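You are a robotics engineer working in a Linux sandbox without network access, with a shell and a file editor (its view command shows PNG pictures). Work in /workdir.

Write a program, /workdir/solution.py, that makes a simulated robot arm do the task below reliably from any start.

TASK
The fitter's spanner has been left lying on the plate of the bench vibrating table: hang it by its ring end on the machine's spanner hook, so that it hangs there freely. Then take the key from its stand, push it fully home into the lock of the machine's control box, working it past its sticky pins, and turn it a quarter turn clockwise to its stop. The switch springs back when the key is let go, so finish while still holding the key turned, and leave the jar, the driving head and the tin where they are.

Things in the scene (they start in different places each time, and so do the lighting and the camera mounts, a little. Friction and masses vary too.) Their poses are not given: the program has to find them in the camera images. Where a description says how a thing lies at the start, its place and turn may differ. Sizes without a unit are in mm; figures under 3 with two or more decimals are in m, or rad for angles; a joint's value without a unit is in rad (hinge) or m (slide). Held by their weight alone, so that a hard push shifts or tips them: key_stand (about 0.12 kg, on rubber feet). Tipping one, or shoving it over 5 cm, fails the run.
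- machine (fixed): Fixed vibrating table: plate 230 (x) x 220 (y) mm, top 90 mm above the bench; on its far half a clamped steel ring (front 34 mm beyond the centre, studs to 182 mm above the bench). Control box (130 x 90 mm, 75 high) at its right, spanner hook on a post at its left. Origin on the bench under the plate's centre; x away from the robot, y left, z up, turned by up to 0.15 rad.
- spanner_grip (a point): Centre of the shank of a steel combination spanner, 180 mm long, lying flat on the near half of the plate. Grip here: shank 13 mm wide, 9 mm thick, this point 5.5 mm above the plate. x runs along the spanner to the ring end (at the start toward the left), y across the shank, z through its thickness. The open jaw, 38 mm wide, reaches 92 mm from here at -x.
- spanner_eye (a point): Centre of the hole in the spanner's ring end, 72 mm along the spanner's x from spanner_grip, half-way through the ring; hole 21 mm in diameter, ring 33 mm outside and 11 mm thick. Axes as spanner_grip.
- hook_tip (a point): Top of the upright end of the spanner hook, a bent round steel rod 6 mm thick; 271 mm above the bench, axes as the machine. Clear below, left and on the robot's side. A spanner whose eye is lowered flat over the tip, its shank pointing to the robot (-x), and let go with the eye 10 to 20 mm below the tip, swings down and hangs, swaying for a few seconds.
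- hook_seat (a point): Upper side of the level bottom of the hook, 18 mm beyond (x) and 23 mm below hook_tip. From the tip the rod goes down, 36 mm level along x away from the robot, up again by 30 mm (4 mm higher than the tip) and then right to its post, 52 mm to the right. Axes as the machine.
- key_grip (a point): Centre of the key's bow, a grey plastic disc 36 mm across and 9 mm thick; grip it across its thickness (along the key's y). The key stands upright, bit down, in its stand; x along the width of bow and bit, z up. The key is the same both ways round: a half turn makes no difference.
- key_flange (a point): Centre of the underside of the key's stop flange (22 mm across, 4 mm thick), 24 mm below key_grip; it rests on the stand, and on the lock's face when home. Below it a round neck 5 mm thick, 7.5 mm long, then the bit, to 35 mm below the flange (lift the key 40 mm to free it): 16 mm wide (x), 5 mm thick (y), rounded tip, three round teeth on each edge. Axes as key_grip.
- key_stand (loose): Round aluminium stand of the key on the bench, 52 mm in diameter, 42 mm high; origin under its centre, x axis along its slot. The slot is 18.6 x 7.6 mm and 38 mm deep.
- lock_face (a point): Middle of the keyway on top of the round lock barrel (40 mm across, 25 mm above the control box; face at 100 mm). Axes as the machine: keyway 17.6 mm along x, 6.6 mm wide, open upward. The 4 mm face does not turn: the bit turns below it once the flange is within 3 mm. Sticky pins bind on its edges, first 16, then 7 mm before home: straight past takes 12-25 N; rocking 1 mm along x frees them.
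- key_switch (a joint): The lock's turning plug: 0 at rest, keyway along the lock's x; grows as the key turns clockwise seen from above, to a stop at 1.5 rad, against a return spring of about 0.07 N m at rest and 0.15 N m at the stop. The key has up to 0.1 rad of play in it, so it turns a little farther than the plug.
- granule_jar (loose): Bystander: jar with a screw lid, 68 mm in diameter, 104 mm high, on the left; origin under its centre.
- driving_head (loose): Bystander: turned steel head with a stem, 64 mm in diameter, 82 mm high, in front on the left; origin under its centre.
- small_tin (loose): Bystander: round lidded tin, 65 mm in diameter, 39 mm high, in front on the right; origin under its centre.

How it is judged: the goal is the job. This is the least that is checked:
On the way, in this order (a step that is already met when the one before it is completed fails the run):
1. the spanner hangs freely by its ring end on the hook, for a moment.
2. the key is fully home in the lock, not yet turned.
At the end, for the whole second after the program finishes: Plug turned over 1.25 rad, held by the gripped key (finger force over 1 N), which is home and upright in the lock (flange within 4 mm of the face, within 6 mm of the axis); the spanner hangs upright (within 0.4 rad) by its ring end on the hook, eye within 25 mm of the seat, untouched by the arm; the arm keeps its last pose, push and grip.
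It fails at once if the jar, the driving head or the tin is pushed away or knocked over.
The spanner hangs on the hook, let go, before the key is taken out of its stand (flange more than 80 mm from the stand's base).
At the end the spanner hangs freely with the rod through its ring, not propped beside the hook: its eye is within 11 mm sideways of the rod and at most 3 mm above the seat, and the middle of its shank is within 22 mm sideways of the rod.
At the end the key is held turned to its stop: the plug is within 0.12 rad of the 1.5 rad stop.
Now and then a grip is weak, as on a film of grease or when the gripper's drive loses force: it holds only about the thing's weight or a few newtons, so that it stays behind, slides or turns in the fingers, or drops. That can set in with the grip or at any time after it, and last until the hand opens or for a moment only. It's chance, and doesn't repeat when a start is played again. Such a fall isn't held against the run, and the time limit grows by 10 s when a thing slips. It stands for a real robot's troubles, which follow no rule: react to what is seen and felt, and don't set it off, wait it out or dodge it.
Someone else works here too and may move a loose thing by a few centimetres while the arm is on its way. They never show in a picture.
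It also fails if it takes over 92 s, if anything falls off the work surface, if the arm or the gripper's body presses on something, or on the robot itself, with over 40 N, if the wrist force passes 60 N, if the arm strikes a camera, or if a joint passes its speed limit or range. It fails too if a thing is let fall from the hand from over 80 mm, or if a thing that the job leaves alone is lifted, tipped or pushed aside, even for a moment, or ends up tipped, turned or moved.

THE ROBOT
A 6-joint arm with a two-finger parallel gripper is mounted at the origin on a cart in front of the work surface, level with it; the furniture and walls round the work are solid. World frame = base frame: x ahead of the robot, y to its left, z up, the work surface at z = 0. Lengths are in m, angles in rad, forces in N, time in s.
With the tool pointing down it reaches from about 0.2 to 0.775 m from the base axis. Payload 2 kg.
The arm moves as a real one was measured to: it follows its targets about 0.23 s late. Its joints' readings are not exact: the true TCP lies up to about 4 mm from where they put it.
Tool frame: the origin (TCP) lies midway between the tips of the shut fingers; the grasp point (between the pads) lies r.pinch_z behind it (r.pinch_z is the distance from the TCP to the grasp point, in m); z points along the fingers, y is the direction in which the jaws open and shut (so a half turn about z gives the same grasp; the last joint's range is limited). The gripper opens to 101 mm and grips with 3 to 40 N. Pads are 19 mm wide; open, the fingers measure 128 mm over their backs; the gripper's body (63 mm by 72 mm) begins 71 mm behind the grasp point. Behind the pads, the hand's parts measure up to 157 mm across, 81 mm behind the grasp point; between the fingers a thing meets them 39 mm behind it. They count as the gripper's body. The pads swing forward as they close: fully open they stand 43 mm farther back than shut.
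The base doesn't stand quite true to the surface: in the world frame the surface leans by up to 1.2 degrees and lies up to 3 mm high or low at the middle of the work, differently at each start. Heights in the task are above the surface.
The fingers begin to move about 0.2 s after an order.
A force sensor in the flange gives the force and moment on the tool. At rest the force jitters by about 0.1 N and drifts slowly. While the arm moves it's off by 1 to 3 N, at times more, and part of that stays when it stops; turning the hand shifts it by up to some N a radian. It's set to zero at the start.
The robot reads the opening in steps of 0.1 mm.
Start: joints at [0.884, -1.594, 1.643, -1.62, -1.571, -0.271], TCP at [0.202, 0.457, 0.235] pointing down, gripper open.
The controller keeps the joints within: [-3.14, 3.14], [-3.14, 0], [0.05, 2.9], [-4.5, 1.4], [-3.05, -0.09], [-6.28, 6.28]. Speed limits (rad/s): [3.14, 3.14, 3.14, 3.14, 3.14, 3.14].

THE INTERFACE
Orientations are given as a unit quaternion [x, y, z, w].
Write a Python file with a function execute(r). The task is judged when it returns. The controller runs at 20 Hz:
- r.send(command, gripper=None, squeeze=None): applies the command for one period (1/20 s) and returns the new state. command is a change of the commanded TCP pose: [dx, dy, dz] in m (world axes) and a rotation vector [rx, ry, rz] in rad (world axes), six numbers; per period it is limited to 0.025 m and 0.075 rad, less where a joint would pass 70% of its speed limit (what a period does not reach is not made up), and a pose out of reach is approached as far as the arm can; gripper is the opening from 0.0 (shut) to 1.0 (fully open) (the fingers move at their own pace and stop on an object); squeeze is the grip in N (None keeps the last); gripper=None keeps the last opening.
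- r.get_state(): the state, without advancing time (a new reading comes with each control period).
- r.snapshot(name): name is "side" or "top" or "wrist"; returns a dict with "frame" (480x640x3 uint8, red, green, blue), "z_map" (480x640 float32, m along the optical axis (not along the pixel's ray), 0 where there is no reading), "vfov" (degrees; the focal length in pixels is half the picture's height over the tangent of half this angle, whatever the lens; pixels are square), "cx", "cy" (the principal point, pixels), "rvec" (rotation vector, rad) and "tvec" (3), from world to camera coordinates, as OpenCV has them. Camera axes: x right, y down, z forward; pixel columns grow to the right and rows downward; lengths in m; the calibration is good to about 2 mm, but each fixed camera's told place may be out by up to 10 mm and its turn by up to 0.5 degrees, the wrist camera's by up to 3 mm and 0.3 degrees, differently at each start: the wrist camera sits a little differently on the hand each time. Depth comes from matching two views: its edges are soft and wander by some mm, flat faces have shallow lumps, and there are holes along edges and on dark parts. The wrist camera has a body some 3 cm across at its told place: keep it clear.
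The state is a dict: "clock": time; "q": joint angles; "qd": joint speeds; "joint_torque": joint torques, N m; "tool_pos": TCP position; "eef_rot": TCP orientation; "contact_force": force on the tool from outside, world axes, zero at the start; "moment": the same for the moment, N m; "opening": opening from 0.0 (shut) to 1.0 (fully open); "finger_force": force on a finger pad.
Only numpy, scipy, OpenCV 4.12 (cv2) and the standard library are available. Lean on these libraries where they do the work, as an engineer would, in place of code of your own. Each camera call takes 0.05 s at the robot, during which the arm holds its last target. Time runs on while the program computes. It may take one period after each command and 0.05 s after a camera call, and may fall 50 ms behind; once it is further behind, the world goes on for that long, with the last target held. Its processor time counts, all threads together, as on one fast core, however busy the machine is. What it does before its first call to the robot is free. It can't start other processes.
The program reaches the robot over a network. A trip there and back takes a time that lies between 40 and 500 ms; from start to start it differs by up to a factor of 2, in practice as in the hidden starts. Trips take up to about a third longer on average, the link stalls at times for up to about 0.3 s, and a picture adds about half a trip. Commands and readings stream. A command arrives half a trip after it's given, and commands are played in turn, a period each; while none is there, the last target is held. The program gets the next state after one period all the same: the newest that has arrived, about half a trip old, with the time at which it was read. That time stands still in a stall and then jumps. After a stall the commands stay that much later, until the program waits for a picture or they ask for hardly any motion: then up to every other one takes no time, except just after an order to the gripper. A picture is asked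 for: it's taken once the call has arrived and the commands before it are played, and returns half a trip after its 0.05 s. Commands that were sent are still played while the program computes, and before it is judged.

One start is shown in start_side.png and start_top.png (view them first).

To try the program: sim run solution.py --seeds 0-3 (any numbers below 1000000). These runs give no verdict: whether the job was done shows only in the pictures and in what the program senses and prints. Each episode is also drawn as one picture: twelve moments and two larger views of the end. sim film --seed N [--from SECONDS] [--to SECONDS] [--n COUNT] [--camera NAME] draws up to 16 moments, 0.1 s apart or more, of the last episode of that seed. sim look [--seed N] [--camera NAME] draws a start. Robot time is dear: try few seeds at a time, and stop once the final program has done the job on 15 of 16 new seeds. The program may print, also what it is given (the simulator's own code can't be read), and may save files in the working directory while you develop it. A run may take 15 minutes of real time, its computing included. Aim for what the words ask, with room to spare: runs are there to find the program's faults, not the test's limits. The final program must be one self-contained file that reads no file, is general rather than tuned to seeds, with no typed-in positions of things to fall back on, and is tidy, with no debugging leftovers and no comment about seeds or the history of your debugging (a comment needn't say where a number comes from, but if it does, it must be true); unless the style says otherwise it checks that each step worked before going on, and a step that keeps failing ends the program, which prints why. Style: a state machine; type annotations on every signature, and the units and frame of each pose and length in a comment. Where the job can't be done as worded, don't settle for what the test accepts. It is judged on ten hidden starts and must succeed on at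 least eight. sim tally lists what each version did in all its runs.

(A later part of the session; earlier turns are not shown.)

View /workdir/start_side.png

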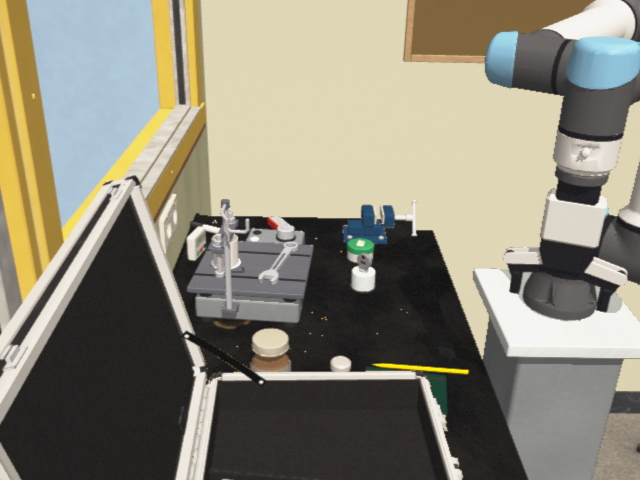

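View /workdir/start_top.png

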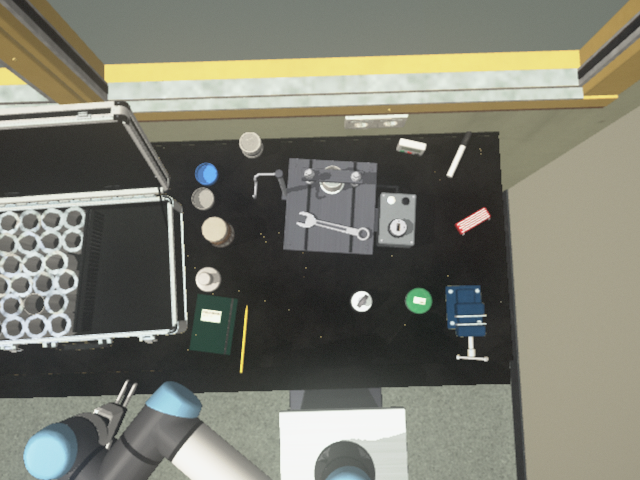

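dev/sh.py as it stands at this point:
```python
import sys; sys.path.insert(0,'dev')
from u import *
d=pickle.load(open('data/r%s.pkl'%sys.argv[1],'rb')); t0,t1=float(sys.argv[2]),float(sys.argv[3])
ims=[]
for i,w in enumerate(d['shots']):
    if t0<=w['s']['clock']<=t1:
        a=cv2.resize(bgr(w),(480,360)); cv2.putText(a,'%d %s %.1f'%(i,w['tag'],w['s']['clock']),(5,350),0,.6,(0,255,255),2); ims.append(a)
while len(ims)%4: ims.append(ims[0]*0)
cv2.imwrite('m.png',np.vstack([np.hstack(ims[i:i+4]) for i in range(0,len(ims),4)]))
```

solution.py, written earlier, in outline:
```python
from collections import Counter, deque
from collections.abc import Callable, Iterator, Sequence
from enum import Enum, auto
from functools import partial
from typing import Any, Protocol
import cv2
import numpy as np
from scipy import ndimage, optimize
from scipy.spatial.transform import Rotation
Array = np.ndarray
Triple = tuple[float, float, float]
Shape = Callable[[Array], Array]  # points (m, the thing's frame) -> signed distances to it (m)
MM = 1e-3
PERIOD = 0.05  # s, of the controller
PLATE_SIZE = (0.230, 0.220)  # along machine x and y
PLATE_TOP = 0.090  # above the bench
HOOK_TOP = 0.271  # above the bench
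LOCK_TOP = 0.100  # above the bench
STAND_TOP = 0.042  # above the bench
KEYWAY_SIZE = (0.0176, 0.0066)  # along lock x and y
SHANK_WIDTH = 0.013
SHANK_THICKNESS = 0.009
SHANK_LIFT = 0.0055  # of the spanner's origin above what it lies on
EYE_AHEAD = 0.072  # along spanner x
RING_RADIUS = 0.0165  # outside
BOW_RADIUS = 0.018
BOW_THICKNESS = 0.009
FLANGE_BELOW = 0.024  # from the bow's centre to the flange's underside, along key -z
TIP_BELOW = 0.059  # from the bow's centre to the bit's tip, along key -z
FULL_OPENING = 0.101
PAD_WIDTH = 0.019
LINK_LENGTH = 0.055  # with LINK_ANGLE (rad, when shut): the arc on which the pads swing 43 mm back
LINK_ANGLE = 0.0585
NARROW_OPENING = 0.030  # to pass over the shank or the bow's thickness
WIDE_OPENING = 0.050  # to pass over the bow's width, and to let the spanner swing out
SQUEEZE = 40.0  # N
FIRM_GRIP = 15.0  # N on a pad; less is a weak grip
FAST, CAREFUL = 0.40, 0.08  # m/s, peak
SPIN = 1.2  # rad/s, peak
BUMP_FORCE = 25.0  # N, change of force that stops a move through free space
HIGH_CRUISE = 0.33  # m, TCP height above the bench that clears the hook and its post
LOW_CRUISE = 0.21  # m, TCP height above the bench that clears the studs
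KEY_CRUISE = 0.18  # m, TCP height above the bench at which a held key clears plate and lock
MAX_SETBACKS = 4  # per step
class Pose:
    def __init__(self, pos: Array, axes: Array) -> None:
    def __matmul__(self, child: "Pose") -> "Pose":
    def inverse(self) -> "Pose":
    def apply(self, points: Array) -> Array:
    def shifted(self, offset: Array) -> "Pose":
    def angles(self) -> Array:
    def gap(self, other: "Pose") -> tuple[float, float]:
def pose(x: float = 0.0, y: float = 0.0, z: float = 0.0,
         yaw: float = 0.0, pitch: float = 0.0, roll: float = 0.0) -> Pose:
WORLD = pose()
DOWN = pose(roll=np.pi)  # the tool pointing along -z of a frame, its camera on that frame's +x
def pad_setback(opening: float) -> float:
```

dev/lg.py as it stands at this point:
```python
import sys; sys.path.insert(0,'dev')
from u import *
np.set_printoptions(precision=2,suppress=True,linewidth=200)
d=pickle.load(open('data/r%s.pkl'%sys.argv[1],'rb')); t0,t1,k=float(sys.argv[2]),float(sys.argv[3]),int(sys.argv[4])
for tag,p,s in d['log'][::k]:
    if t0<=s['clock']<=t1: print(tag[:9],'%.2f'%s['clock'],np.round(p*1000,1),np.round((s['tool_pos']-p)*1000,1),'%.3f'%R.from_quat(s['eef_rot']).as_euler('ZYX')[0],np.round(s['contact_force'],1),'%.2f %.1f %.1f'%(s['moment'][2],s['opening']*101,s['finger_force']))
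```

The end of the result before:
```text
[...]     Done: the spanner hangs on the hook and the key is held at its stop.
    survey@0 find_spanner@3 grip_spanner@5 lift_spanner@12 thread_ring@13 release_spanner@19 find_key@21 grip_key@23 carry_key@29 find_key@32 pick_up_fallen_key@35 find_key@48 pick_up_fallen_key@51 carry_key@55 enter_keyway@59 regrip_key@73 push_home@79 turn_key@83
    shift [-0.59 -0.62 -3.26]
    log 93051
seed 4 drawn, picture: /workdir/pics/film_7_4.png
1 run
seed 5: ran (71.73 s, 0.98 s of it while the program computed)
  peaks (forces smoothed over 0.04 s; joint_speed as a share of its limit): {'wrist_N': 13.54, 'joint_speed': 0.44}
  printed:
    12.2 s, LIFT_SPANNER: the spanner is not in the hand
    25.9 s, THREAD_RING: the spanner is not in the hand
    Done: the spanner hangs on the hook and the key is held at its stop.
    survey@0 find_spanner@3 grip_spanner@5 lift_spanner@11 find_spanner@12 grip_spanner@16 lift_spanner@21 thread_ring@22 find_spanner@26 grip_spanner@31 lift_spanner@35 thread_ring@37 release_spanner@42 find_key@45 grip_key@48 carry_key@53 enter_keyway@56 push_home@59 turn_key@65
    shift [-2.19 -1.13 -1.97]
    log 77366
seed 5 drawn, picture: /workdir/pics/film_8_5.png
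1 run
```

```bash
cd /workdir; python3 dev/sh.py 93051 29 99; python3 dev/lg.py 93051 59 84 6; python3 dev/lg.py 77366 59 65 3;  python3 dev/lg.py 77366 10.5 12 1
```

View /workdir/m.png

View /workdir/pics/film_7_4.png

```text
enter_key 59.41 [ 606.2 -140.5  176.4] [-0.  0. -0.] 1.462 [0.9 1.2 1.1] 0.02 33.6 38.0
enter_key 59.71 [ 607.6 -137.6  160.9] [-1.2 -2.4 13.1] 1.470 [1.4 1.6 1.1] 0.01 33.6 38.0
enter_key 60.01 [ 608.1 -136.6  155.5] [-0.4 -0.8  4.5] 1.518 [1.1 0.6 0.7] 0.02 33.6 38.0
enter_key 60.31 [ 608.1 -136.6  155.5] [-0.1 -0.   0.3] 1.533 [1.  1.1 1. ] 0.02 33.6 38.0
enter_key 60.61 [ 608.1 -136.6  153.5] [-0.   0.   1.6] 1.534 [0.5 1.  1.4] 0.02 33.6 38.0
enter_key 60.91 [ 608.1 -136.6  151.2] [-0.   0.   1.9] 1.534 [1.5 0.7 0.9] 0.01 33.6 38.0
enter_key 61.21 [ 608.1 -136.6  153.4] [ 0.2 -0.4 -1.4] 1.533 [-1.8  1.8 12.3] -0.64 33.6 38.8
enter_key 61.51 [ 608.1 -136.6  156.5] [-0.   0.  -1.9] 1.534 [ 1.1 -0.2  0.9] 0.02 33.6 38.1
enter_key 61.81 [ 608.1 -136.6  156.5] [-0.   0.  -0.2] 1.534 [1.3 0.9 0.4] 0.02 33.6 38.1
enter_key 62.30 [ 608.3 -135.7  155.9] [-0.1 -0.6  0.3] 1.522 [1.3 1.  0.4] 0.02 33.6 38.1
enter_key 62.60 [ 608.3 -135.7  155.9] [-0. -0. -0.] 1.503 [1.2 1.  0.6] 0.02 33.6 38.1
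enter_key 62.90 [ 608.3 -135.7  154. ] [-0.   0.   1.5] 1.501 [0.7 0.8 0.4] 0.02 33.6 38.1
enter_key 63.20 [ 608.3 -135.7  151.6] [-0.   0.   1.9] 1.501 [1.3 1.  1.2] 0.01 33.6 38.1
enter_key 63.50 [ 608.3 -135.7  152.4] [ 0.1 -0.3 -0.2] 1.500 [-1.1  1.4 10.6] -0.52 33.6 38.6
enter_key 63.80 [ 608.4 -135.7  156.9] [-0.1  0.  -2.9] 1.501 [1.4 0.6 0.9] 0.03 33.6 38.0
enter_key 64.10 [ 608.4 -135.7  156.9] [-0.   0.  -0.3] 1.501 [0.8 1.  0.3] 0.03 33.6 38.0
enter_key 64.59 [ 607.8 -137.4  155.9] [0.6 1.4 0.7] 1.493 [0.7 1.2 0.9] 0.04 33.6 38.0
enter_key 64.89 [ 607.8 -137.4  155.9] [0.  0.2 0. ] 1.462 [1.2 1.  0.4] 0.02 33.6 38.0
enter_key 65.19 [ 607.8 -137.4  155.2] [-0.   0.   0.7] 1.458 [1.4 0.9 0.5] 0.02 33.6 38.0
enter_key 65.49 [ 607.7 -137.4  152.8] [-0.   0.   1.8] 1.458 [1.4 1.4 0.4] 0.02 33.6 38.0
enter_key 65.79 [ 607.7 -137.4  150.5] [ 0.  -0.   2.1] 1.457 [0.4 1.1 3.6] -0.15 33.6 38.2
enter_key 66.08 [ 607.8 -137.4  156.9] [ 0.1 -0.4 -4.6] 1.456 [-0.1  1.6  8.2] -0.31 33.6 38.5
enter_key 66.39 [ 607.8 -137.4  156.9] [-0.  0. -1.] 1.457 [0.7 1.5 0.3] 0.02 33.6 38.1
enter_key 66.88 [ 607.9 -136.7  156.6] [-0.1 -0.7  0.2] 1.458 [1.1 1.2 0.2] 0.02 33.6 38.1
enter_key 67.18 [ 608.1 -134.7  155.6] [-0.1 -1.   0.4] 1.471 [0.9 0.8 0.3] 0.02 33.6 38.1
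enter_key 67.48 [ 608.1 -134.7  155.6] [-0.  -0.1 -0.1] 1.479 [1.2 0.9 0.2] 0.02 33.6 38.1
enter_key 67.78 [ 608.1 -134.7  153.3] [-0.   0.   1.7] 1.480 [1.1 0.8 0.7] 0.02 33.6 38.1
enter_key 68.08 [ 608.1 -134.7  151. ] [-0.   0.   1.9] 1.480 [0.8 1.1 0.6] 0.01 33.6 38.1
enter_key 68.38 [ 608.1 -134.7  155.6] [ 0.2 -0.4 -3.4] 1.478 [-0.9  1.1 10.8] -0.48 33.6 38.7
enter_key 68.68 [ 608.1 -134.7  156.6] [-0.   0.  -1.3] 1.480 [0.7 1.6 1.5] 0.01 33.6 38.0
enter_key 69.18 [ 608.1 -134.7  156.6] [-0.   0.  -0.1] 1.480 [0.9 0.9 0.1] 0.01 33.6 38.0
enter_key 69.48 [ 606.9 -138.3  156. ] [0.6 1.9 0.3] 1.486 [1.3 0.6 0.5] 0.02 33.6 38.0
enter_key 69.78 [ 606.9 -138.3  156. ] [ 0.   0.2 -0.1] 1.491 [1.2 1.4 0.8] 0.02 33.6 38.0
enter_key 70.08 [ 606.9 -138.3  154.1] [-0.   0.   1.5] 1.492 [1.4 1.4 0.3] 0.04 33.6 38.0
enter_key 70.38 [ 606.8 -138.3  151.8] [-0.   0.   1.9] 1.492 [0.7 0.8 0.6] 0.02 33.6 38.0
enter_key 70.68 [ 606.8 -138.3  149.4] [ 0.  -0.1  2.2] 1.492 [0.8 0.3 2.5] 0.03 33.6 38.1
enter_key 70.98 [ 606.8 -138.3  147.1] [-0.  -0.1  2.1] 1.492 [ 1.4 -0.   1.6] 0.04 33.6 38.0
enter_key 71.27 [ 606.8 -138.3  144.8] [-0.  -0.1  2.2] 1.492 [ 1.1 -0.7  1.3] 0.10 33.6 38.0
enter_key 71.58 [ 606.8 -138.3  144. ] [ 0.1 -0.2  1.1] 1.492 [ 2.1 -0.1  1.5] 0.33 33.6 38.0
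enter_key 71.88 [ 606.7 -138.3  142.2] [ 0.1 -0.2  2. ] 1.492 [ 1.1 -0.3  2. ] 0.30 33.6 38.0
enter_key 72.18 [ 606.7 -138.3  138.6] [ 0.1 -0.2  3.2] 1.492 [ 1.4 -0.2  1.8] 0.28 33.6 38.0
enter_key 72.48 [ 606.7 -138.3  135. ] [ 0.1 -0.2  3.3] 1.491 [ 2.3 -1.   1.6] 0.32 33.6 37.9
enter_key 72.78 [ 606.7 -138.3  135. ] [ 0.1 -0.2  0.6] 1.492 [ 2.2 -1.   1.7] 0.34 33.6 37.9
regrip_ke 73.08 [ 606.7 -138.3  135. ] [ 0.1 -0.2  0.3] 1.491 [ 2.  -0.1  1.2] 0.24 34.5 23.3
regrip_ke 73.38 [ 606.7 -138.3  140.5] [-0.1 -0.  -5.5] 1.492 [1.1 0.7 1.6] 0.02 50.0 0.0
regrip_ke 73.68 [ 607.2 -138.2  182.2] [ -0.3  -0.1 -33.2] 1.493 [ 0.1  0.9 -0.3] 0.01 50.0 0.0
regrip_ke 73.98 [ 607.2 -138.2  187.6] [ 0.2 -0.1 -6.9] 1.491 [0.2 1.5 0.9] 0.01 50.0 0.0
regrip_ke 74.28 [ 607.3 -138.1  187.5] [ 0.1 -0.  -0.6] 1.448 [0.7 1.5 1.2] 0.01 30.1 0.0
regrip_ke 74.58 [ 607.3 -137.9  187.2] [ 0.5 -0.3 -0.4] 1.288 [1.2 0.9 0.6] 0.01 30.1 0.0
regrip_ke 74.88 [ 607.4 -137.7  186.8] [ 0.1 -0.6 -0.6] 1.032 [ 1.6  2.  -0.3] -0.00 30.1 0.0
regrip_ke 75.17 [ 607.5 -137.5  186.5] [-0.7 -0.5 -0.7] 0.733 [-0.2 -0.3  0.1] -0.01 30.1 0.0
regrip_ke 75.48 [ 607.6 -137.3  186.2] [-0.6 -0.3 -0.5] 0.412 [-0.3  2.3 -0.3] -0.01 30.1 0.0
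regrip_ke 75.78 [ 607.7 -137.2  185.9] [-0.2 -0.3 -0.1] 0.140 [-0.8  2.9 -0.6] -0.03 30.1 0.0
regrip_ke 76.08 [ 607.7 -137.1  185.9] [-0.  -0.1  0.1] -0.046 [0.7 3.2 0.5] -0.03 30.1 0.0
regrip_ke 76.38 [ 607.7 -137.1  185.9] [-0.  -0.   0.1] -0.111 [0.9 3.3 0.1] -0.03 30.1 0.0
regrip_ke 76.88 [ 607.7 -137.1  185.5] [ 0.  -0.   0.3] -0.119 [ 0.2  3.1 -0. ] -0.04 30.1 0.0
regrip_ke 77.17 [ 607.4 -137.1  172.5] [ 0.3 -0.  11. ] -0.119 [0.1 3.  0.1] -0.02 30.1 0.0
regrip_ke 77.47 [ 607.  -137.2  149.8] [ 0.5 -0.  19.2] -0.119 [-0.1  2.4  1. ] -0.03 30.1 0.0
regrip_ke 77.78 [ 606.6 -137.2  130.4] [ 0.4 -0.  16.8] -0.119 [-0.2  3.5  1.3] -0.02 30.1 0.0
regrip_ke 78.08 [ 606.5 -137.2  125.6] [0.1 0.  4.7] -0.119 [0.5 3.2 0.2] -0.03 30.1 0.0
regrip_ke 78.38 [ 606.5 -137.2  125.6] [-0.   0.   0.4] -0.119 [ 0.1  3.3 -0.3] -0.03 30.1 0.0
regrip_ke 78.67 [ 606.5 -137.2  125.6] [-0.  0.  0.] -0.119 [0.5 3.3 0.2] -0.03 30.1 0.0
regrip_ke 78.97 [ 606.5 -137.2  125.6] [-0.1 -0.9  0.2] -0.119 [-0.4 -1.9  1.5] -0.06 8.0 35.8
push_home 79.28 [ 608.5 -138.3  124.6] [-2.   0.7  1. ] -0.119 [0.1 0.9 0.3] -0.03 10.0 3.1
push_home 79.58 [ 607.  -138.1  122.5] [ 1.5 -0.4  1.8] -0.120 [0. 1. 2.] -0.02 9.5 3.3
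push_home 79.88 [ 605.4 -137.9  121.2] [ 1.3 -0.4  1.9] -0.119 [1.  2.9 8.3] -0.03 12.1 4.0
push_home 80.17 [ 609.1 -138.4  120.8] [-2.3 -0.5  1.4] -0.120 [-2.2  0.   7.6] -0.03 7.8 45.6
push_home 80.47 [ 605.4 -137.9  119.8] [ 2.2 -1.1  0.9] -0.120 [-5.  -0.9  2.5] -0.04 7.8 44.5
push_home 80.78 [ 606.9 -138.1  117.9] [-0.7 -0.7  2.2] -0.120 [ 5.1 -2.8  0.3] -0.00 7.8 43.6
push_home 81.08 [ 608.4 -138.3  115.8] [-1.1 -0.6  1.9] -0.120 [-4.6 -1.   1.8] -0.03 7.8 43.8
push_home 81.38 [ 604.7 -137.9  113.9] [ 2.3 -1.2  1.8] -0.120 [-1.5 -1.9  2.6] -0.02 7.8 43.9
push_home 81.67 [ 608.2 -138.3  112.2] [-2.2 -0.6  2.4] -0.120 [-0.7 -0.9  9.6] -0.04 7.8 45.5
push_home 81.97 [ 606.8 -138.1  111.6] [ 0.6 -0.9  1.3] -0.120 [-8.3 -0.2  9.8] -0.05 7.8 45.9
push_home 82.28 [ 606.3 -138.1  110.6] [ 0.5 -1.   1.6] -0.120 [ 0.4 -1.5  5. ] -0.04 7.8 44.5
push_home 82.58 [ 606.8 -138.1  109.2] [-0.1 -0.8  1.6] -0.120 [ 1.4 -2.2 -0.9] -0.04 7.8 43.4
push_home 82.88 [ 606.8 -138.2  108.1] [-0.1 -0.8  0.9] -0.120 [-0.2 -2.   0.6] -0.02 7.8 43.5
turn_key 83.37 [ 606.8 -138.2  108.1] [-0.1 -0.8  0.2] -0.120 [-0.3 -1.7  0.5] -0.01 7.8 43.6
turn_key 83.67 [ 606.8 -138.2  108.1] [-0.1 -0.8  0.2] -0.134 [-0.8 -1.9  0.3] -0.00 7.8 43.6
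turn_key 83.97 [ 606.8 -138.2  108.1] [-0.1 -1.   0.1] -0.208 [-1.6 -2.4  0.8] 0.04 7.8 43.2
enter_key 59.10 [ 609.2 -117.5  127.4] [-0.   0.   0.2] -0.068 [ 2.1 -1.  -0.1] -0.05 8.0 34.1
push_home 59.43 [ 610.  -117.5  126.8] [-0.9  0.1  0.6] -0.068 [ 2.  -1.  -0.1] -0.05 8.0 34.1
push_home 59.59 [ 611.4 -117.6  125.8] [-1.9  0.1  1.3] -0.068 [ 1.8 -1.   0. ] -0.05 8.0 34.1
push_home 59.73 [ 610.  -117.5  124.8] [ 0.3 -0.   1.6] -0.068 [ 1.1 -0.9  0.3] -0.04 8.0 34.1
push_home 59.88 [ 607.7 -117.3  123.9] [ 2.7 -0.3  1.6] -0.068 [ 0.8 -0.8  0.1] -0.05 8.0 34.1
push_home 60.04 [ 607.2 -117.3  122.9] [ 1.9 -0.2  1.6] -0.068 [ 2.2 -1.1 -0.1] -0.06 8.0 34.1
push_home 60.19 [ 609.2 -117.4  121.9] [-1.2  0.   1.8] -0.068 [ 4.4 -0.7  0.6] -0.08 8.0 34.1
push_home 60.33 [ 611.2 -117.5  121. ] [-2.9  0.2  1.8] -0.068 [ 2.3 -1.5  0.3] -0.05 8.0 34.1
push_home 60.48 [ 610.8 -117.5  120. ] [-1.   0.1  1.7] -0.068 [ 1.9 -1.1 -0. ] -0.04 8.0 34.1
push_home 60.64 [ 608.4 -117.3  119. ] [ 2.  -0.2  1.6] -0.068 [ 0.1 -0.8  0.3] -0.03 8.0 34.1
push_home 60.79 [ 607.  -117.2  118. ] [ 2.6 -0.2  1.7] -0.068 [ 2.5 -1.2 -0.1] -0.07 8.0 34.1
push_home 60.94 [ 608.4 -117.3  117. ] [ 0. -0.  2.] -0.068 [ 4.3 -1.2  2.7] -0.07 8.0 34.4
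push_home 61.09 [ 610.8 -117.4  116.2] [-2.2  0.1  2.2] -0.068 [ 3.7 -0.9  6.5] -0.07 8.0 35.0
push_home 61.24 [ 611.3 -117.5  115.8] [-1.5 -0.   2.1] -0.068 [-1.5 -0.3 13.3] -0.03 8.0 36.2
push_home 61.39 [ 609.2 -117.3  115.8] [ 1.4 -0.2  1.1] -0.068 [-2.  -0.4  9.5] -0.01 8.0 35.6
push_home 61.54 [ 607.2 -117.2  115.5] [ 3.  -0.4  0.9] -0.068 [ 1.1 -1.   5.4] -0.04 8.0 34.9
push_home 61.69 [ 607.7 -117.2  114.9] [ 1.5 -0.3  1.4] -0.068 [ 5.8 -1.6  3.8] -0.08 8.0 34.6
push_home 61.83 [ 610.1 -117.3  114.2] [-1.4 -0.1  1.8] -0.068 [ 6.9 -1.3  2.6] -0.09 8.0 34.6
push_home 61.99 [ 611.4 -117.4  113.4] [-2.1  0.1  1.7] -0.068 [ 4.2 -1.   1.5] -0.07 8.0 34.4
push_home 62.13 [ 610.1 -117.3  112.5] [ 0.  -0.   1.4] -0.068 [ 0.6 -1.1 -1. ] -0.04 8.0 34.1
push_home 62.29 [ 607.7 -117.1  111.4] [ 2.6 -0.2  1.5] -0.068 [ 1.4 -0.4 -0.7] -0.05 8.0 34.2
push_home 62.44 [ 607.2 -117.1  110.4] [ 1.9 -0.2  1.7] -0.068 [ 2.6 -0.6 -0.3] -0.06 8.0 34.2
push_home 62.59 [ 609.2 -117.2  109.3] [-1.1  0.1  1.9] -0.068 [ 4.3 -1.   0.7] -0.07 8.0 34.1
push_home 62.73 [ 611.3 -117.3  108.3] [-2.8  0.2  2. ] -0.068 [ 3.2 -0.5  1.1] -0.06 8.0 34.3
push_home 62.89 [ 610.8 -117.3  107.4] [-0.9 -0.   2. ] -0.068 [-1.6 -0.7  7.9] -0.03 8.0 35.4
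push_home 63.03 [ 608.4 -117.1  106.8] [ 2.2 -0.3  2. ] -0.068 [-3.4 -0.3 11.1] -0.00 8.0 35.9
push_home 63.19 [ 607.1 -117.   106.5] [ 2.9 -0.4  1.7] -0.068 [ 0.6 -0.8 10.3] -0.03 8.0 35.8
push_home 63.34 [ 608.4 -117.1  106.1] [ 0.6 -0.2  1.8] -0.068 [ 5.2 -1.   8.9] -0.07 8.0 35.6
push_home 63.48 [ 610.8 -117.3  105.6] [-1.8 -0.   2. ] -0.068 [ 5.3 -0.7  9.4] -0.07 8.0 35.6
push_home 63.63 [ 611.1 -117.3  105.1] [-1.3 -0.   1.8] -0.068 [ 0.8 -0.8  8. ] -0.04 8.0 35.5
push_home 63.79 [ 609.3 -117.1  104.5] [ 1.  -0.1  0.9] -0.068 [-0.4 -1.  -0.8] -0.04 8.0 34.2
push_home 63.94 [ 608.5 -117.1  103.5] [ 1.4 -0.1  1.2] -0.068 [ 1.9 -1.  -1.9] -0.05 8.0 34.3
push_home 64.09 [ 609.2 -117.1  102.5] [ 0.1 -0.   1.7] -0.068 [ 4.2 -0.7 -0.6] -0.06 8.0 34.3
push_home 64.23 [ 609.3 -117.1  101.4] [-0.1  0.   1.9] -0.068 [ 2.9 -1.1 -0.5] -0.05 8.0 34.4
push_home 64.38 [ 609.3 -117.1  101.1] [-0.1  0.   1.1] -0.068 [ 2.2 -1.1 -0.2] -0.06 8.0 34.5
push_home 64.53 [ 609.3 -117.1  101.1] [ 0.  -0.   0.6] -0.068 [ 1.1 -0.5  4.4] -0.04 8.0 35.2
turn_key 64.89 [ 609.3 -117.1  101.1] [ 0.2 -0.1  0.5] -0.068 [0.3 0.  6.5] -0.05 8.0 35.6
grip_span 10.51 [601.3  48.4  89.3] [ 0.  -0.  -0.1] 1.185 [ 0.2 -0.3 -0.1] -0.01 30.1 0.0
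grip_span 10.57 [601.3  48.4  89.3] [ 0.  -0.  -0.1] 1.185 [0.2 0.  0.3] 0.01 30.1 0.0
grip_span 10.62 [601.3  48.4  89.3] [ 0. -0. -0.] 1.185 [ 0.4  0.  -0.3] 0.01 30.1 0.0
grip_span 10.66 [601.3  48.4  89.3] [ 0. -0. -0.] 1.185 [ 0.4 -0.4 -0.4] 0.01 30.1 0.0
grip_span 10.72 [601.3  48.4  89.3] [ 0. -0. -0.] 1.185 [ 0.4 -0.2 -0.1] 0.01 29.5 0.0
grip_span 10.76 [601.3  48.4  89.3] [ 0. -0. -0.] 1.185 [ 0.5 -0.4  0.1] 0.00 25.0 0.0
grip_span 10.82 [601.3  48.4  89.3] [ 0. -0. -0.] 1.185 [ 0.1 -0.2 -0.3] -0.00 17.6 0.0
grip_span 10.87 [601.3  48.4  89.3] [ 0.2 -0.   0.3] 1.185 [-1.9 -0.4  9.3] 0.01 12.8 34.6
grip_span 10.92 [601.3  48.4  89.3] [ 0.2 -0.   0.4] 1.185 [-0.2 -0.2  4.7] -0.01 12.6 35.9
grip_span 10.97 [601.3  48.4  89.3] [ 0.2 -0.   0.4] 1.185 [ 0.  -0.3  4.2] -0.00 12.6 35.9
grip_span 11.02 [601.3  48.4  89.3] [ 0.2 -0.   0.4] 1.185 [-0.5 -0.4  4.2] 0.01 12.6 35.9
lift_span 11.06 [601.3  48.4  89.3] [ 0.2 -0.   0.4] 1.185 [ 0.8 -1.1 -0.4] 0.01 13.3 27.2
lift_span 11.11 [601.3  48.4  91. ] [ 0.1 -0.  -1.5] 1.185 [ 0.8 -0.5  0.4] 0.01 14.6 7.5
lift_span 11.17 [601.3  48.4  95.2] [ 0.1  0.  -5.8] 1.185 [ 0.8 -0.4  0.4] 0.01 14.7 5.7
lift_span 11.22 [601.3  48.3 101.1] [  0.    0.2 -11.6] 1.185 [ 0.7 -0.5 -0.9] 0.01 14.7 5.6
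lift_span 11.26 [601.3  48.2 107.5] [ -0.    0.3 -17.6] 1.185 [ 0.3 -0.2 -1.1] 0.02 14.7 5.5
lift_span 11.32 [601.2  48.1 113.3] [ -0.1   0.3 -21.7] 1.185 [ 0.6  0.  -1.5] 0.01 14.7 5.0
lift_span 11.36 [601.2  48.  117.6] [ -0.1   0.4 -23.8] 1.184 [ 0.5 -0.1 -1.5] 0.02 14.7 4.3
lift_span 11.42 [601.2  48.  119.3] [ -0.    0.3 -21.2] 1.185 [-0.3  0.2  0.1] 0.00 14.1 4.0
lift_span 11.47 [601.2  48.  119.3] [  0.1   0.2 -16.8] 1.185 [-0.5  0.   0.4] 0.02 4.9 0.0
lift_span 11.52 [601.2  48.  119.3] [  0.2   0.2 -12.5] 1.185 [ 0.3  0.1 -0.2] 0.01 0.1 0.0
lift_span 11.57 [601.2  48.  119.3] [ 0.2  0.1 -8.8] 1.185 [ 0.6 -0.1 -0.2] 0.01 0.0 0.0
lift_span 11.61 [601.2  48.  119.3] [ 0.2  0.1 -6.4] 1.185 [0.9 0.6 0.5] 0.00 -0.0 0.0
lift_span 11.67 [601.2  48.  119.3] [ 0.2  0.  -4. ] 1.185 [0.4 0.1 0.6] 0.01 -0.0 0.0
lift_span 11.71 [601.2  48.  119.3] [ 0.2  0.  -2.8] 1.185 [ 0.  -0.5  0.2] 0.01 -0.0 0.0
lift_span 11.77 [601.2  48.  119.3] [ 0.1  0.  -1.7] 1.185 [-0.5 -0.2 -0.2] 0.01 -0.0 0.0
lift_span 11.81 [601.2  48.  119.3] [ 0.1  0.  -1.2] 1.185 [-0.6 -0.7 -0.6] 0.01 -0.0 0.0
lift_span 11.87 [601.2  48.  119.3] [ 0.1  0.  -0.7] 1.185 [-0.1 -0.6  0. ] 0.00 -0.0 0.0
lift_span 11.92 [601.2  48.  119.3] [ 0.   0.  -0.5] 1.185 [-0.1 -0.8 -0.2] 0.01 -0.0 0.0
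lift_span 11.97 [601.2  48.  119.3] [ 0.  -0.  -0.3] 1.185 [-0.2 -0.4 -0.2] 0.02 -0.0 0.0
```

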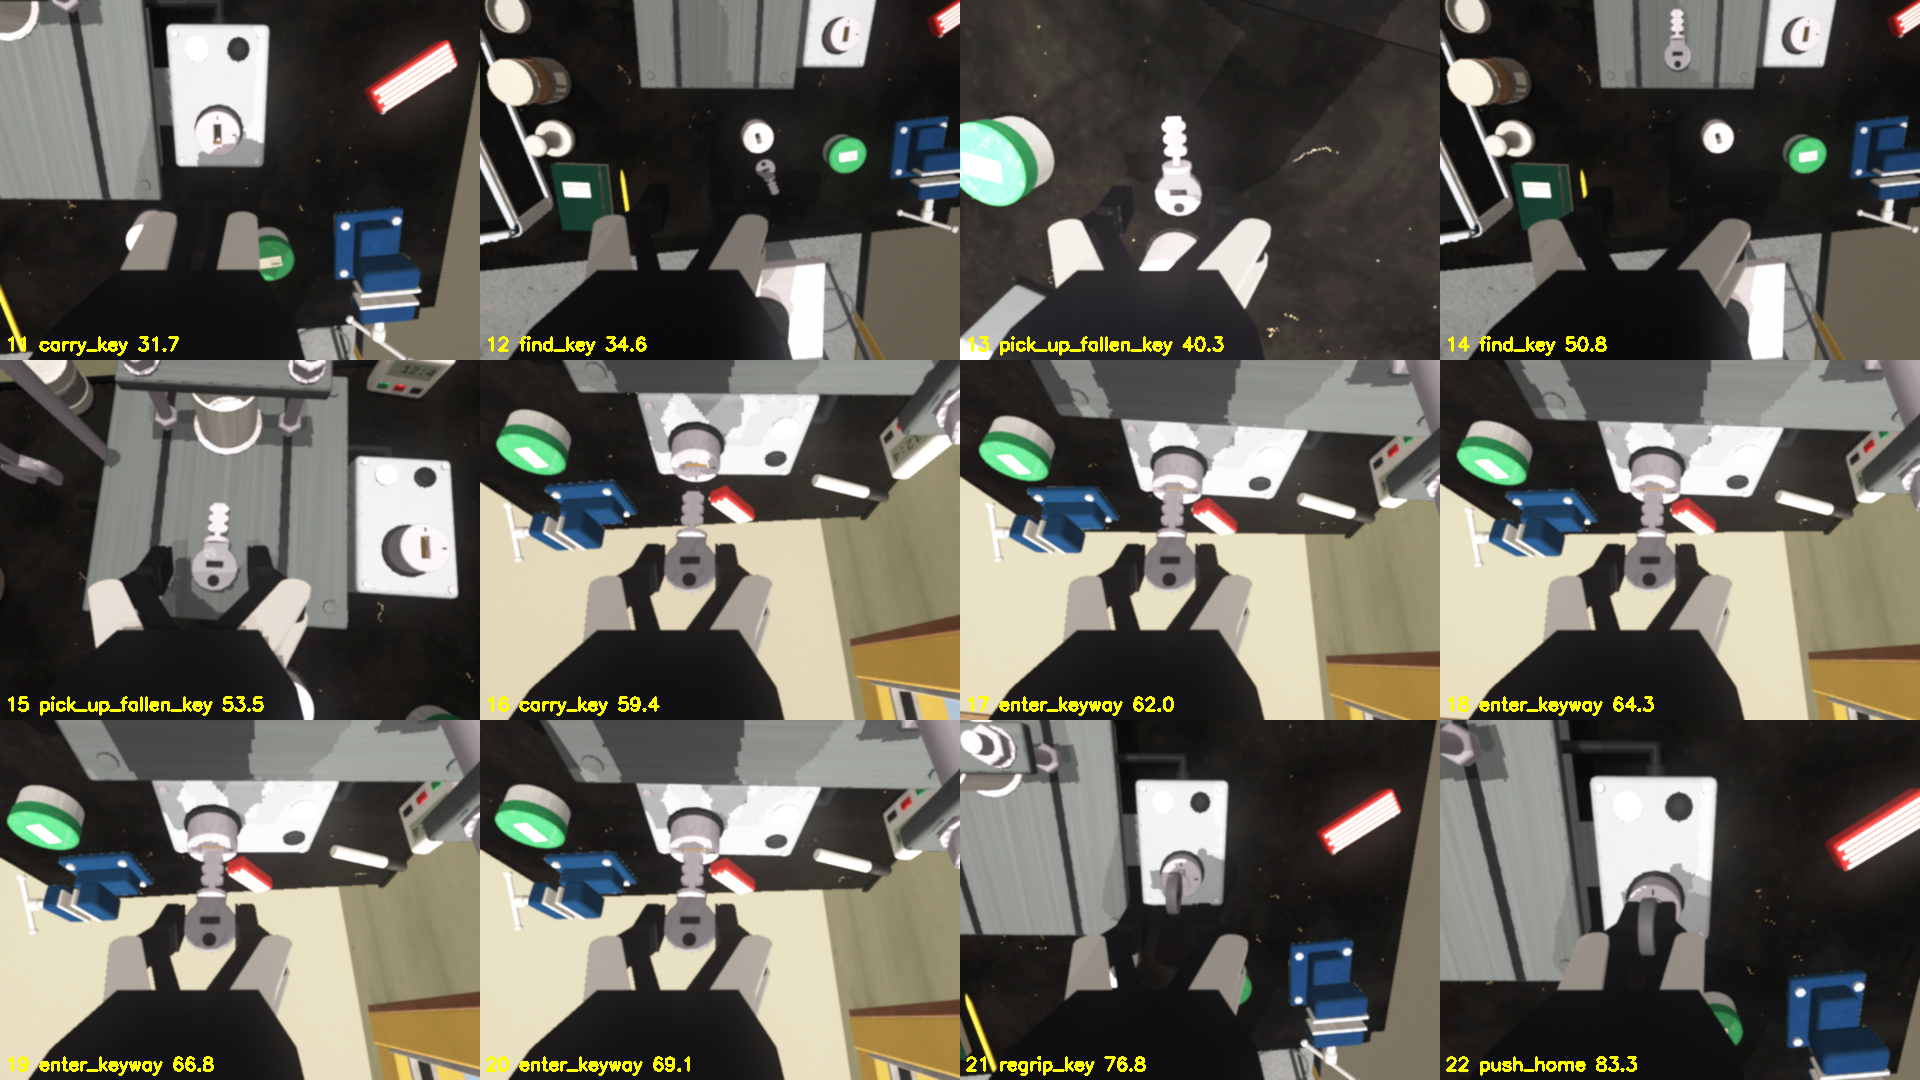

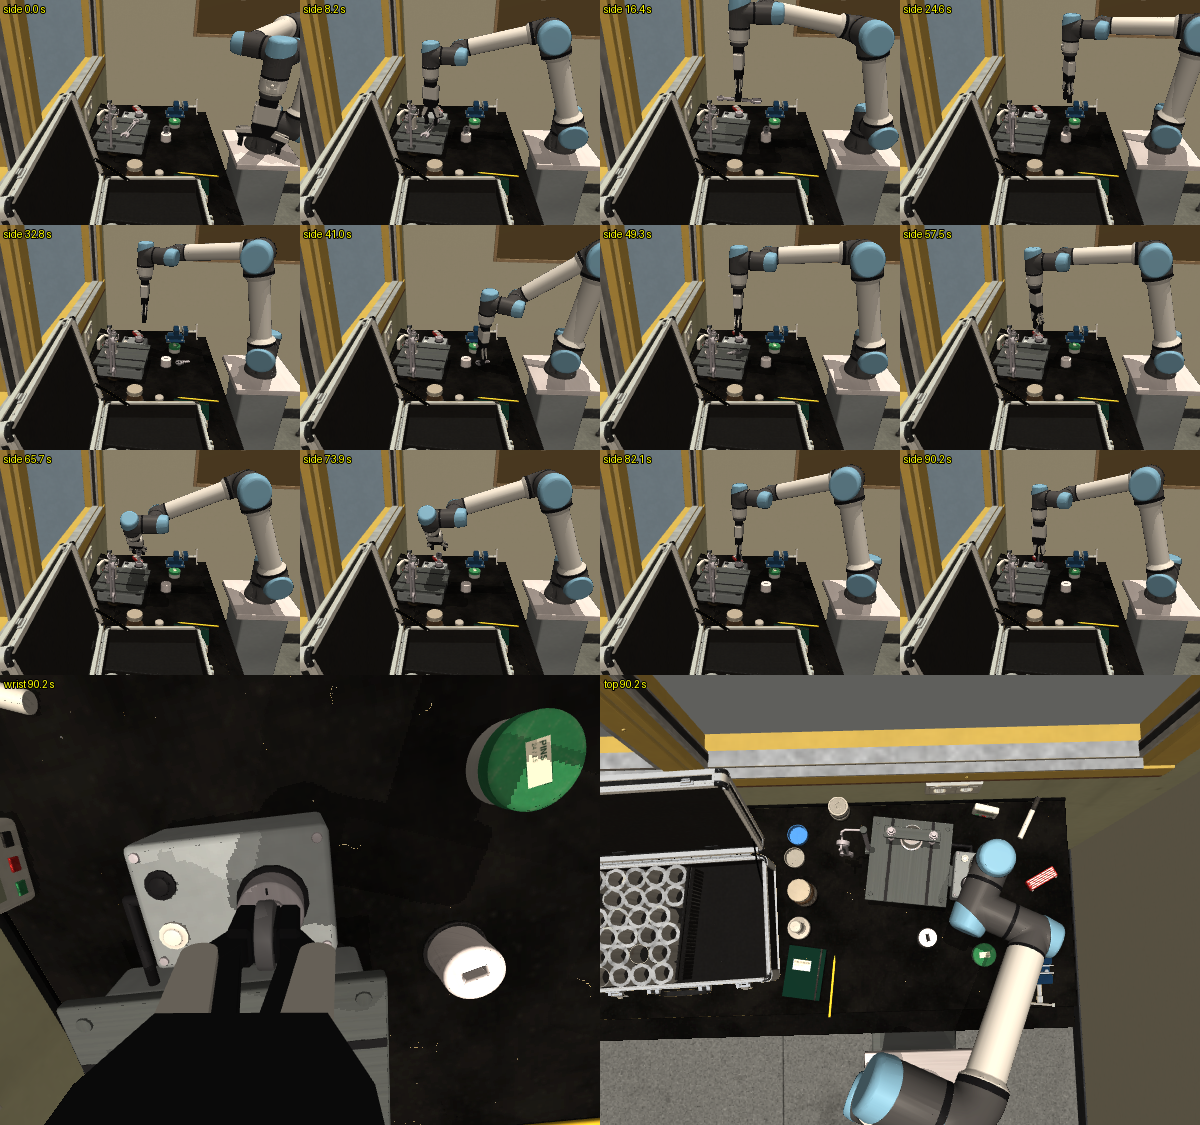

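```bash
cd /workdir; cat > dev/ld.py <<'E'
import sys,time,pickle; sys.path.insert(0,'.')
import solution as S
from solution import *
np.set_printoptions(precision=2,suppress=True,linewidth=200)
def load(n): return pickle.load(open('data/r%s.pkl'%n,'rb'))['shots']
def tool(w): return Pose(w['s']['tool_pos'],Rotation.from_quat(w['s']['eef_rot']).as_matrix())
def V(w):
    v=View(w); v.camera=v.camera.shifted(tool(w).axes@w['shift']); return v
def G(w,k): return Pose(*w[k])
def P(n,p): print(n,p and (p.pos*1000,p.angles()*100))
def verbose():
    fs=S.fit_shape
    def f2(p,s,f):
        o,q=fs(p,s,f); print('   fit',s.__name__,len(p),o.pos*1000,o.angles(),'q %.2f'%q); return o,q
    S.fit_shape=f2
E
cat > dev/t5.py <<'E'
exec(open('dev/ld.py').read())
d=load(93051); m=G(d[11],'machine'); L=find_lock(V(d[11]),m); Li=L.inverse()
P('survey',Li@G(d[11],'lock'))
for i in (12,14,15,16,17,18): P(i,(lambda l:l and Li@l)(find_lock(V(d[i]),m)))
for i in range(16,21):
    k=refine_key(V(d[i]),tool(d[i])@G(d[i],'held')); h=tool(d[i]).inverse()@k
    print(i,'tip in tool',h.apply(np.array([0,0,-.055]))*1000,'in lock',Li.apply(k.apply(np.array([0,0,-.055])))*1000,(Li@k).angles())
    pts=V(d[i]).points(k,(-.02,-.01,-.06),(.02,.02,.02))
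    for z0,z1 in ((-.055,-.045),(-.045,-.035),(-.012,0),(0,.012)):
        q=pts[(pts[:,2]>z0)&(pts[:,2]<z1)&(abs(pts[:,0])<.004)]; print('    ',z0,np.round(np.median(q[:,1])*1000,2),end='')
    print()
E
python3 dev/t5.py
```

```text
survey (array([-0.1 ,  1.2 , -0.85]), array([0., 0., 0.]))
12 (array([ 0.6 ,  1.4 , -0.23]), array([0., 0., 0.]))
14 (array([-0.3 ,  1.4 , -0.23]), array([0., 0., 0.]))
15 (array([ 0.2 ,  0.9 , -0.04]), array([0., 0., 0.]))
16 (array([0.9 , 5.2 , 0.55]), array([0., 0., 0.]))
17 (array([-0.2 ,  5.5 ,  0.43]), array([0., 0., 0.]))
18 (array([-0.3 ,  5.5 ,  0.28]), array([0., 0., 0.]))
16 tip in tool [33.34  2.03 31.08] in lock [ 1.89  1.53 27.5 ] [-0.01 -0.06  0.01]
     -0.055 2.37     -0.045 2.42     -0.012 4.57     0 4.62
17 tip in tool [33.61  0.81 31.5 ] in lock [-0.37  5.1   7.03] [ 0.01  0.02 -0.  ]
     -0.055 2.28     -0.045 2.7     -0.012 4.7     0 4.59
18 tip in tool [33.66 -0.89 31.46] in lock [-0.84  6.19  7.48] [-0.    0.05  0.  ]
     -0.055 2.42     -0.045 2.45     -0.012 4.52     0 4.42
19 tip in tool [33.45  0.31 31.3 ] in lock [2.06 4.3  7.72] [ 0.01 -0.03 -0.  ]
     -0.055 2.52     -0.045 2.64     -0.012 4.59     0 4.55
20 tip in tool [33.8   1.57 31.39] in lock [2.12 7.22 7.11] [-0.   -0.01  0.  ]
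     -0.055 2.29     -0.045 2.48     -0.012 4.55     0 4.48
```

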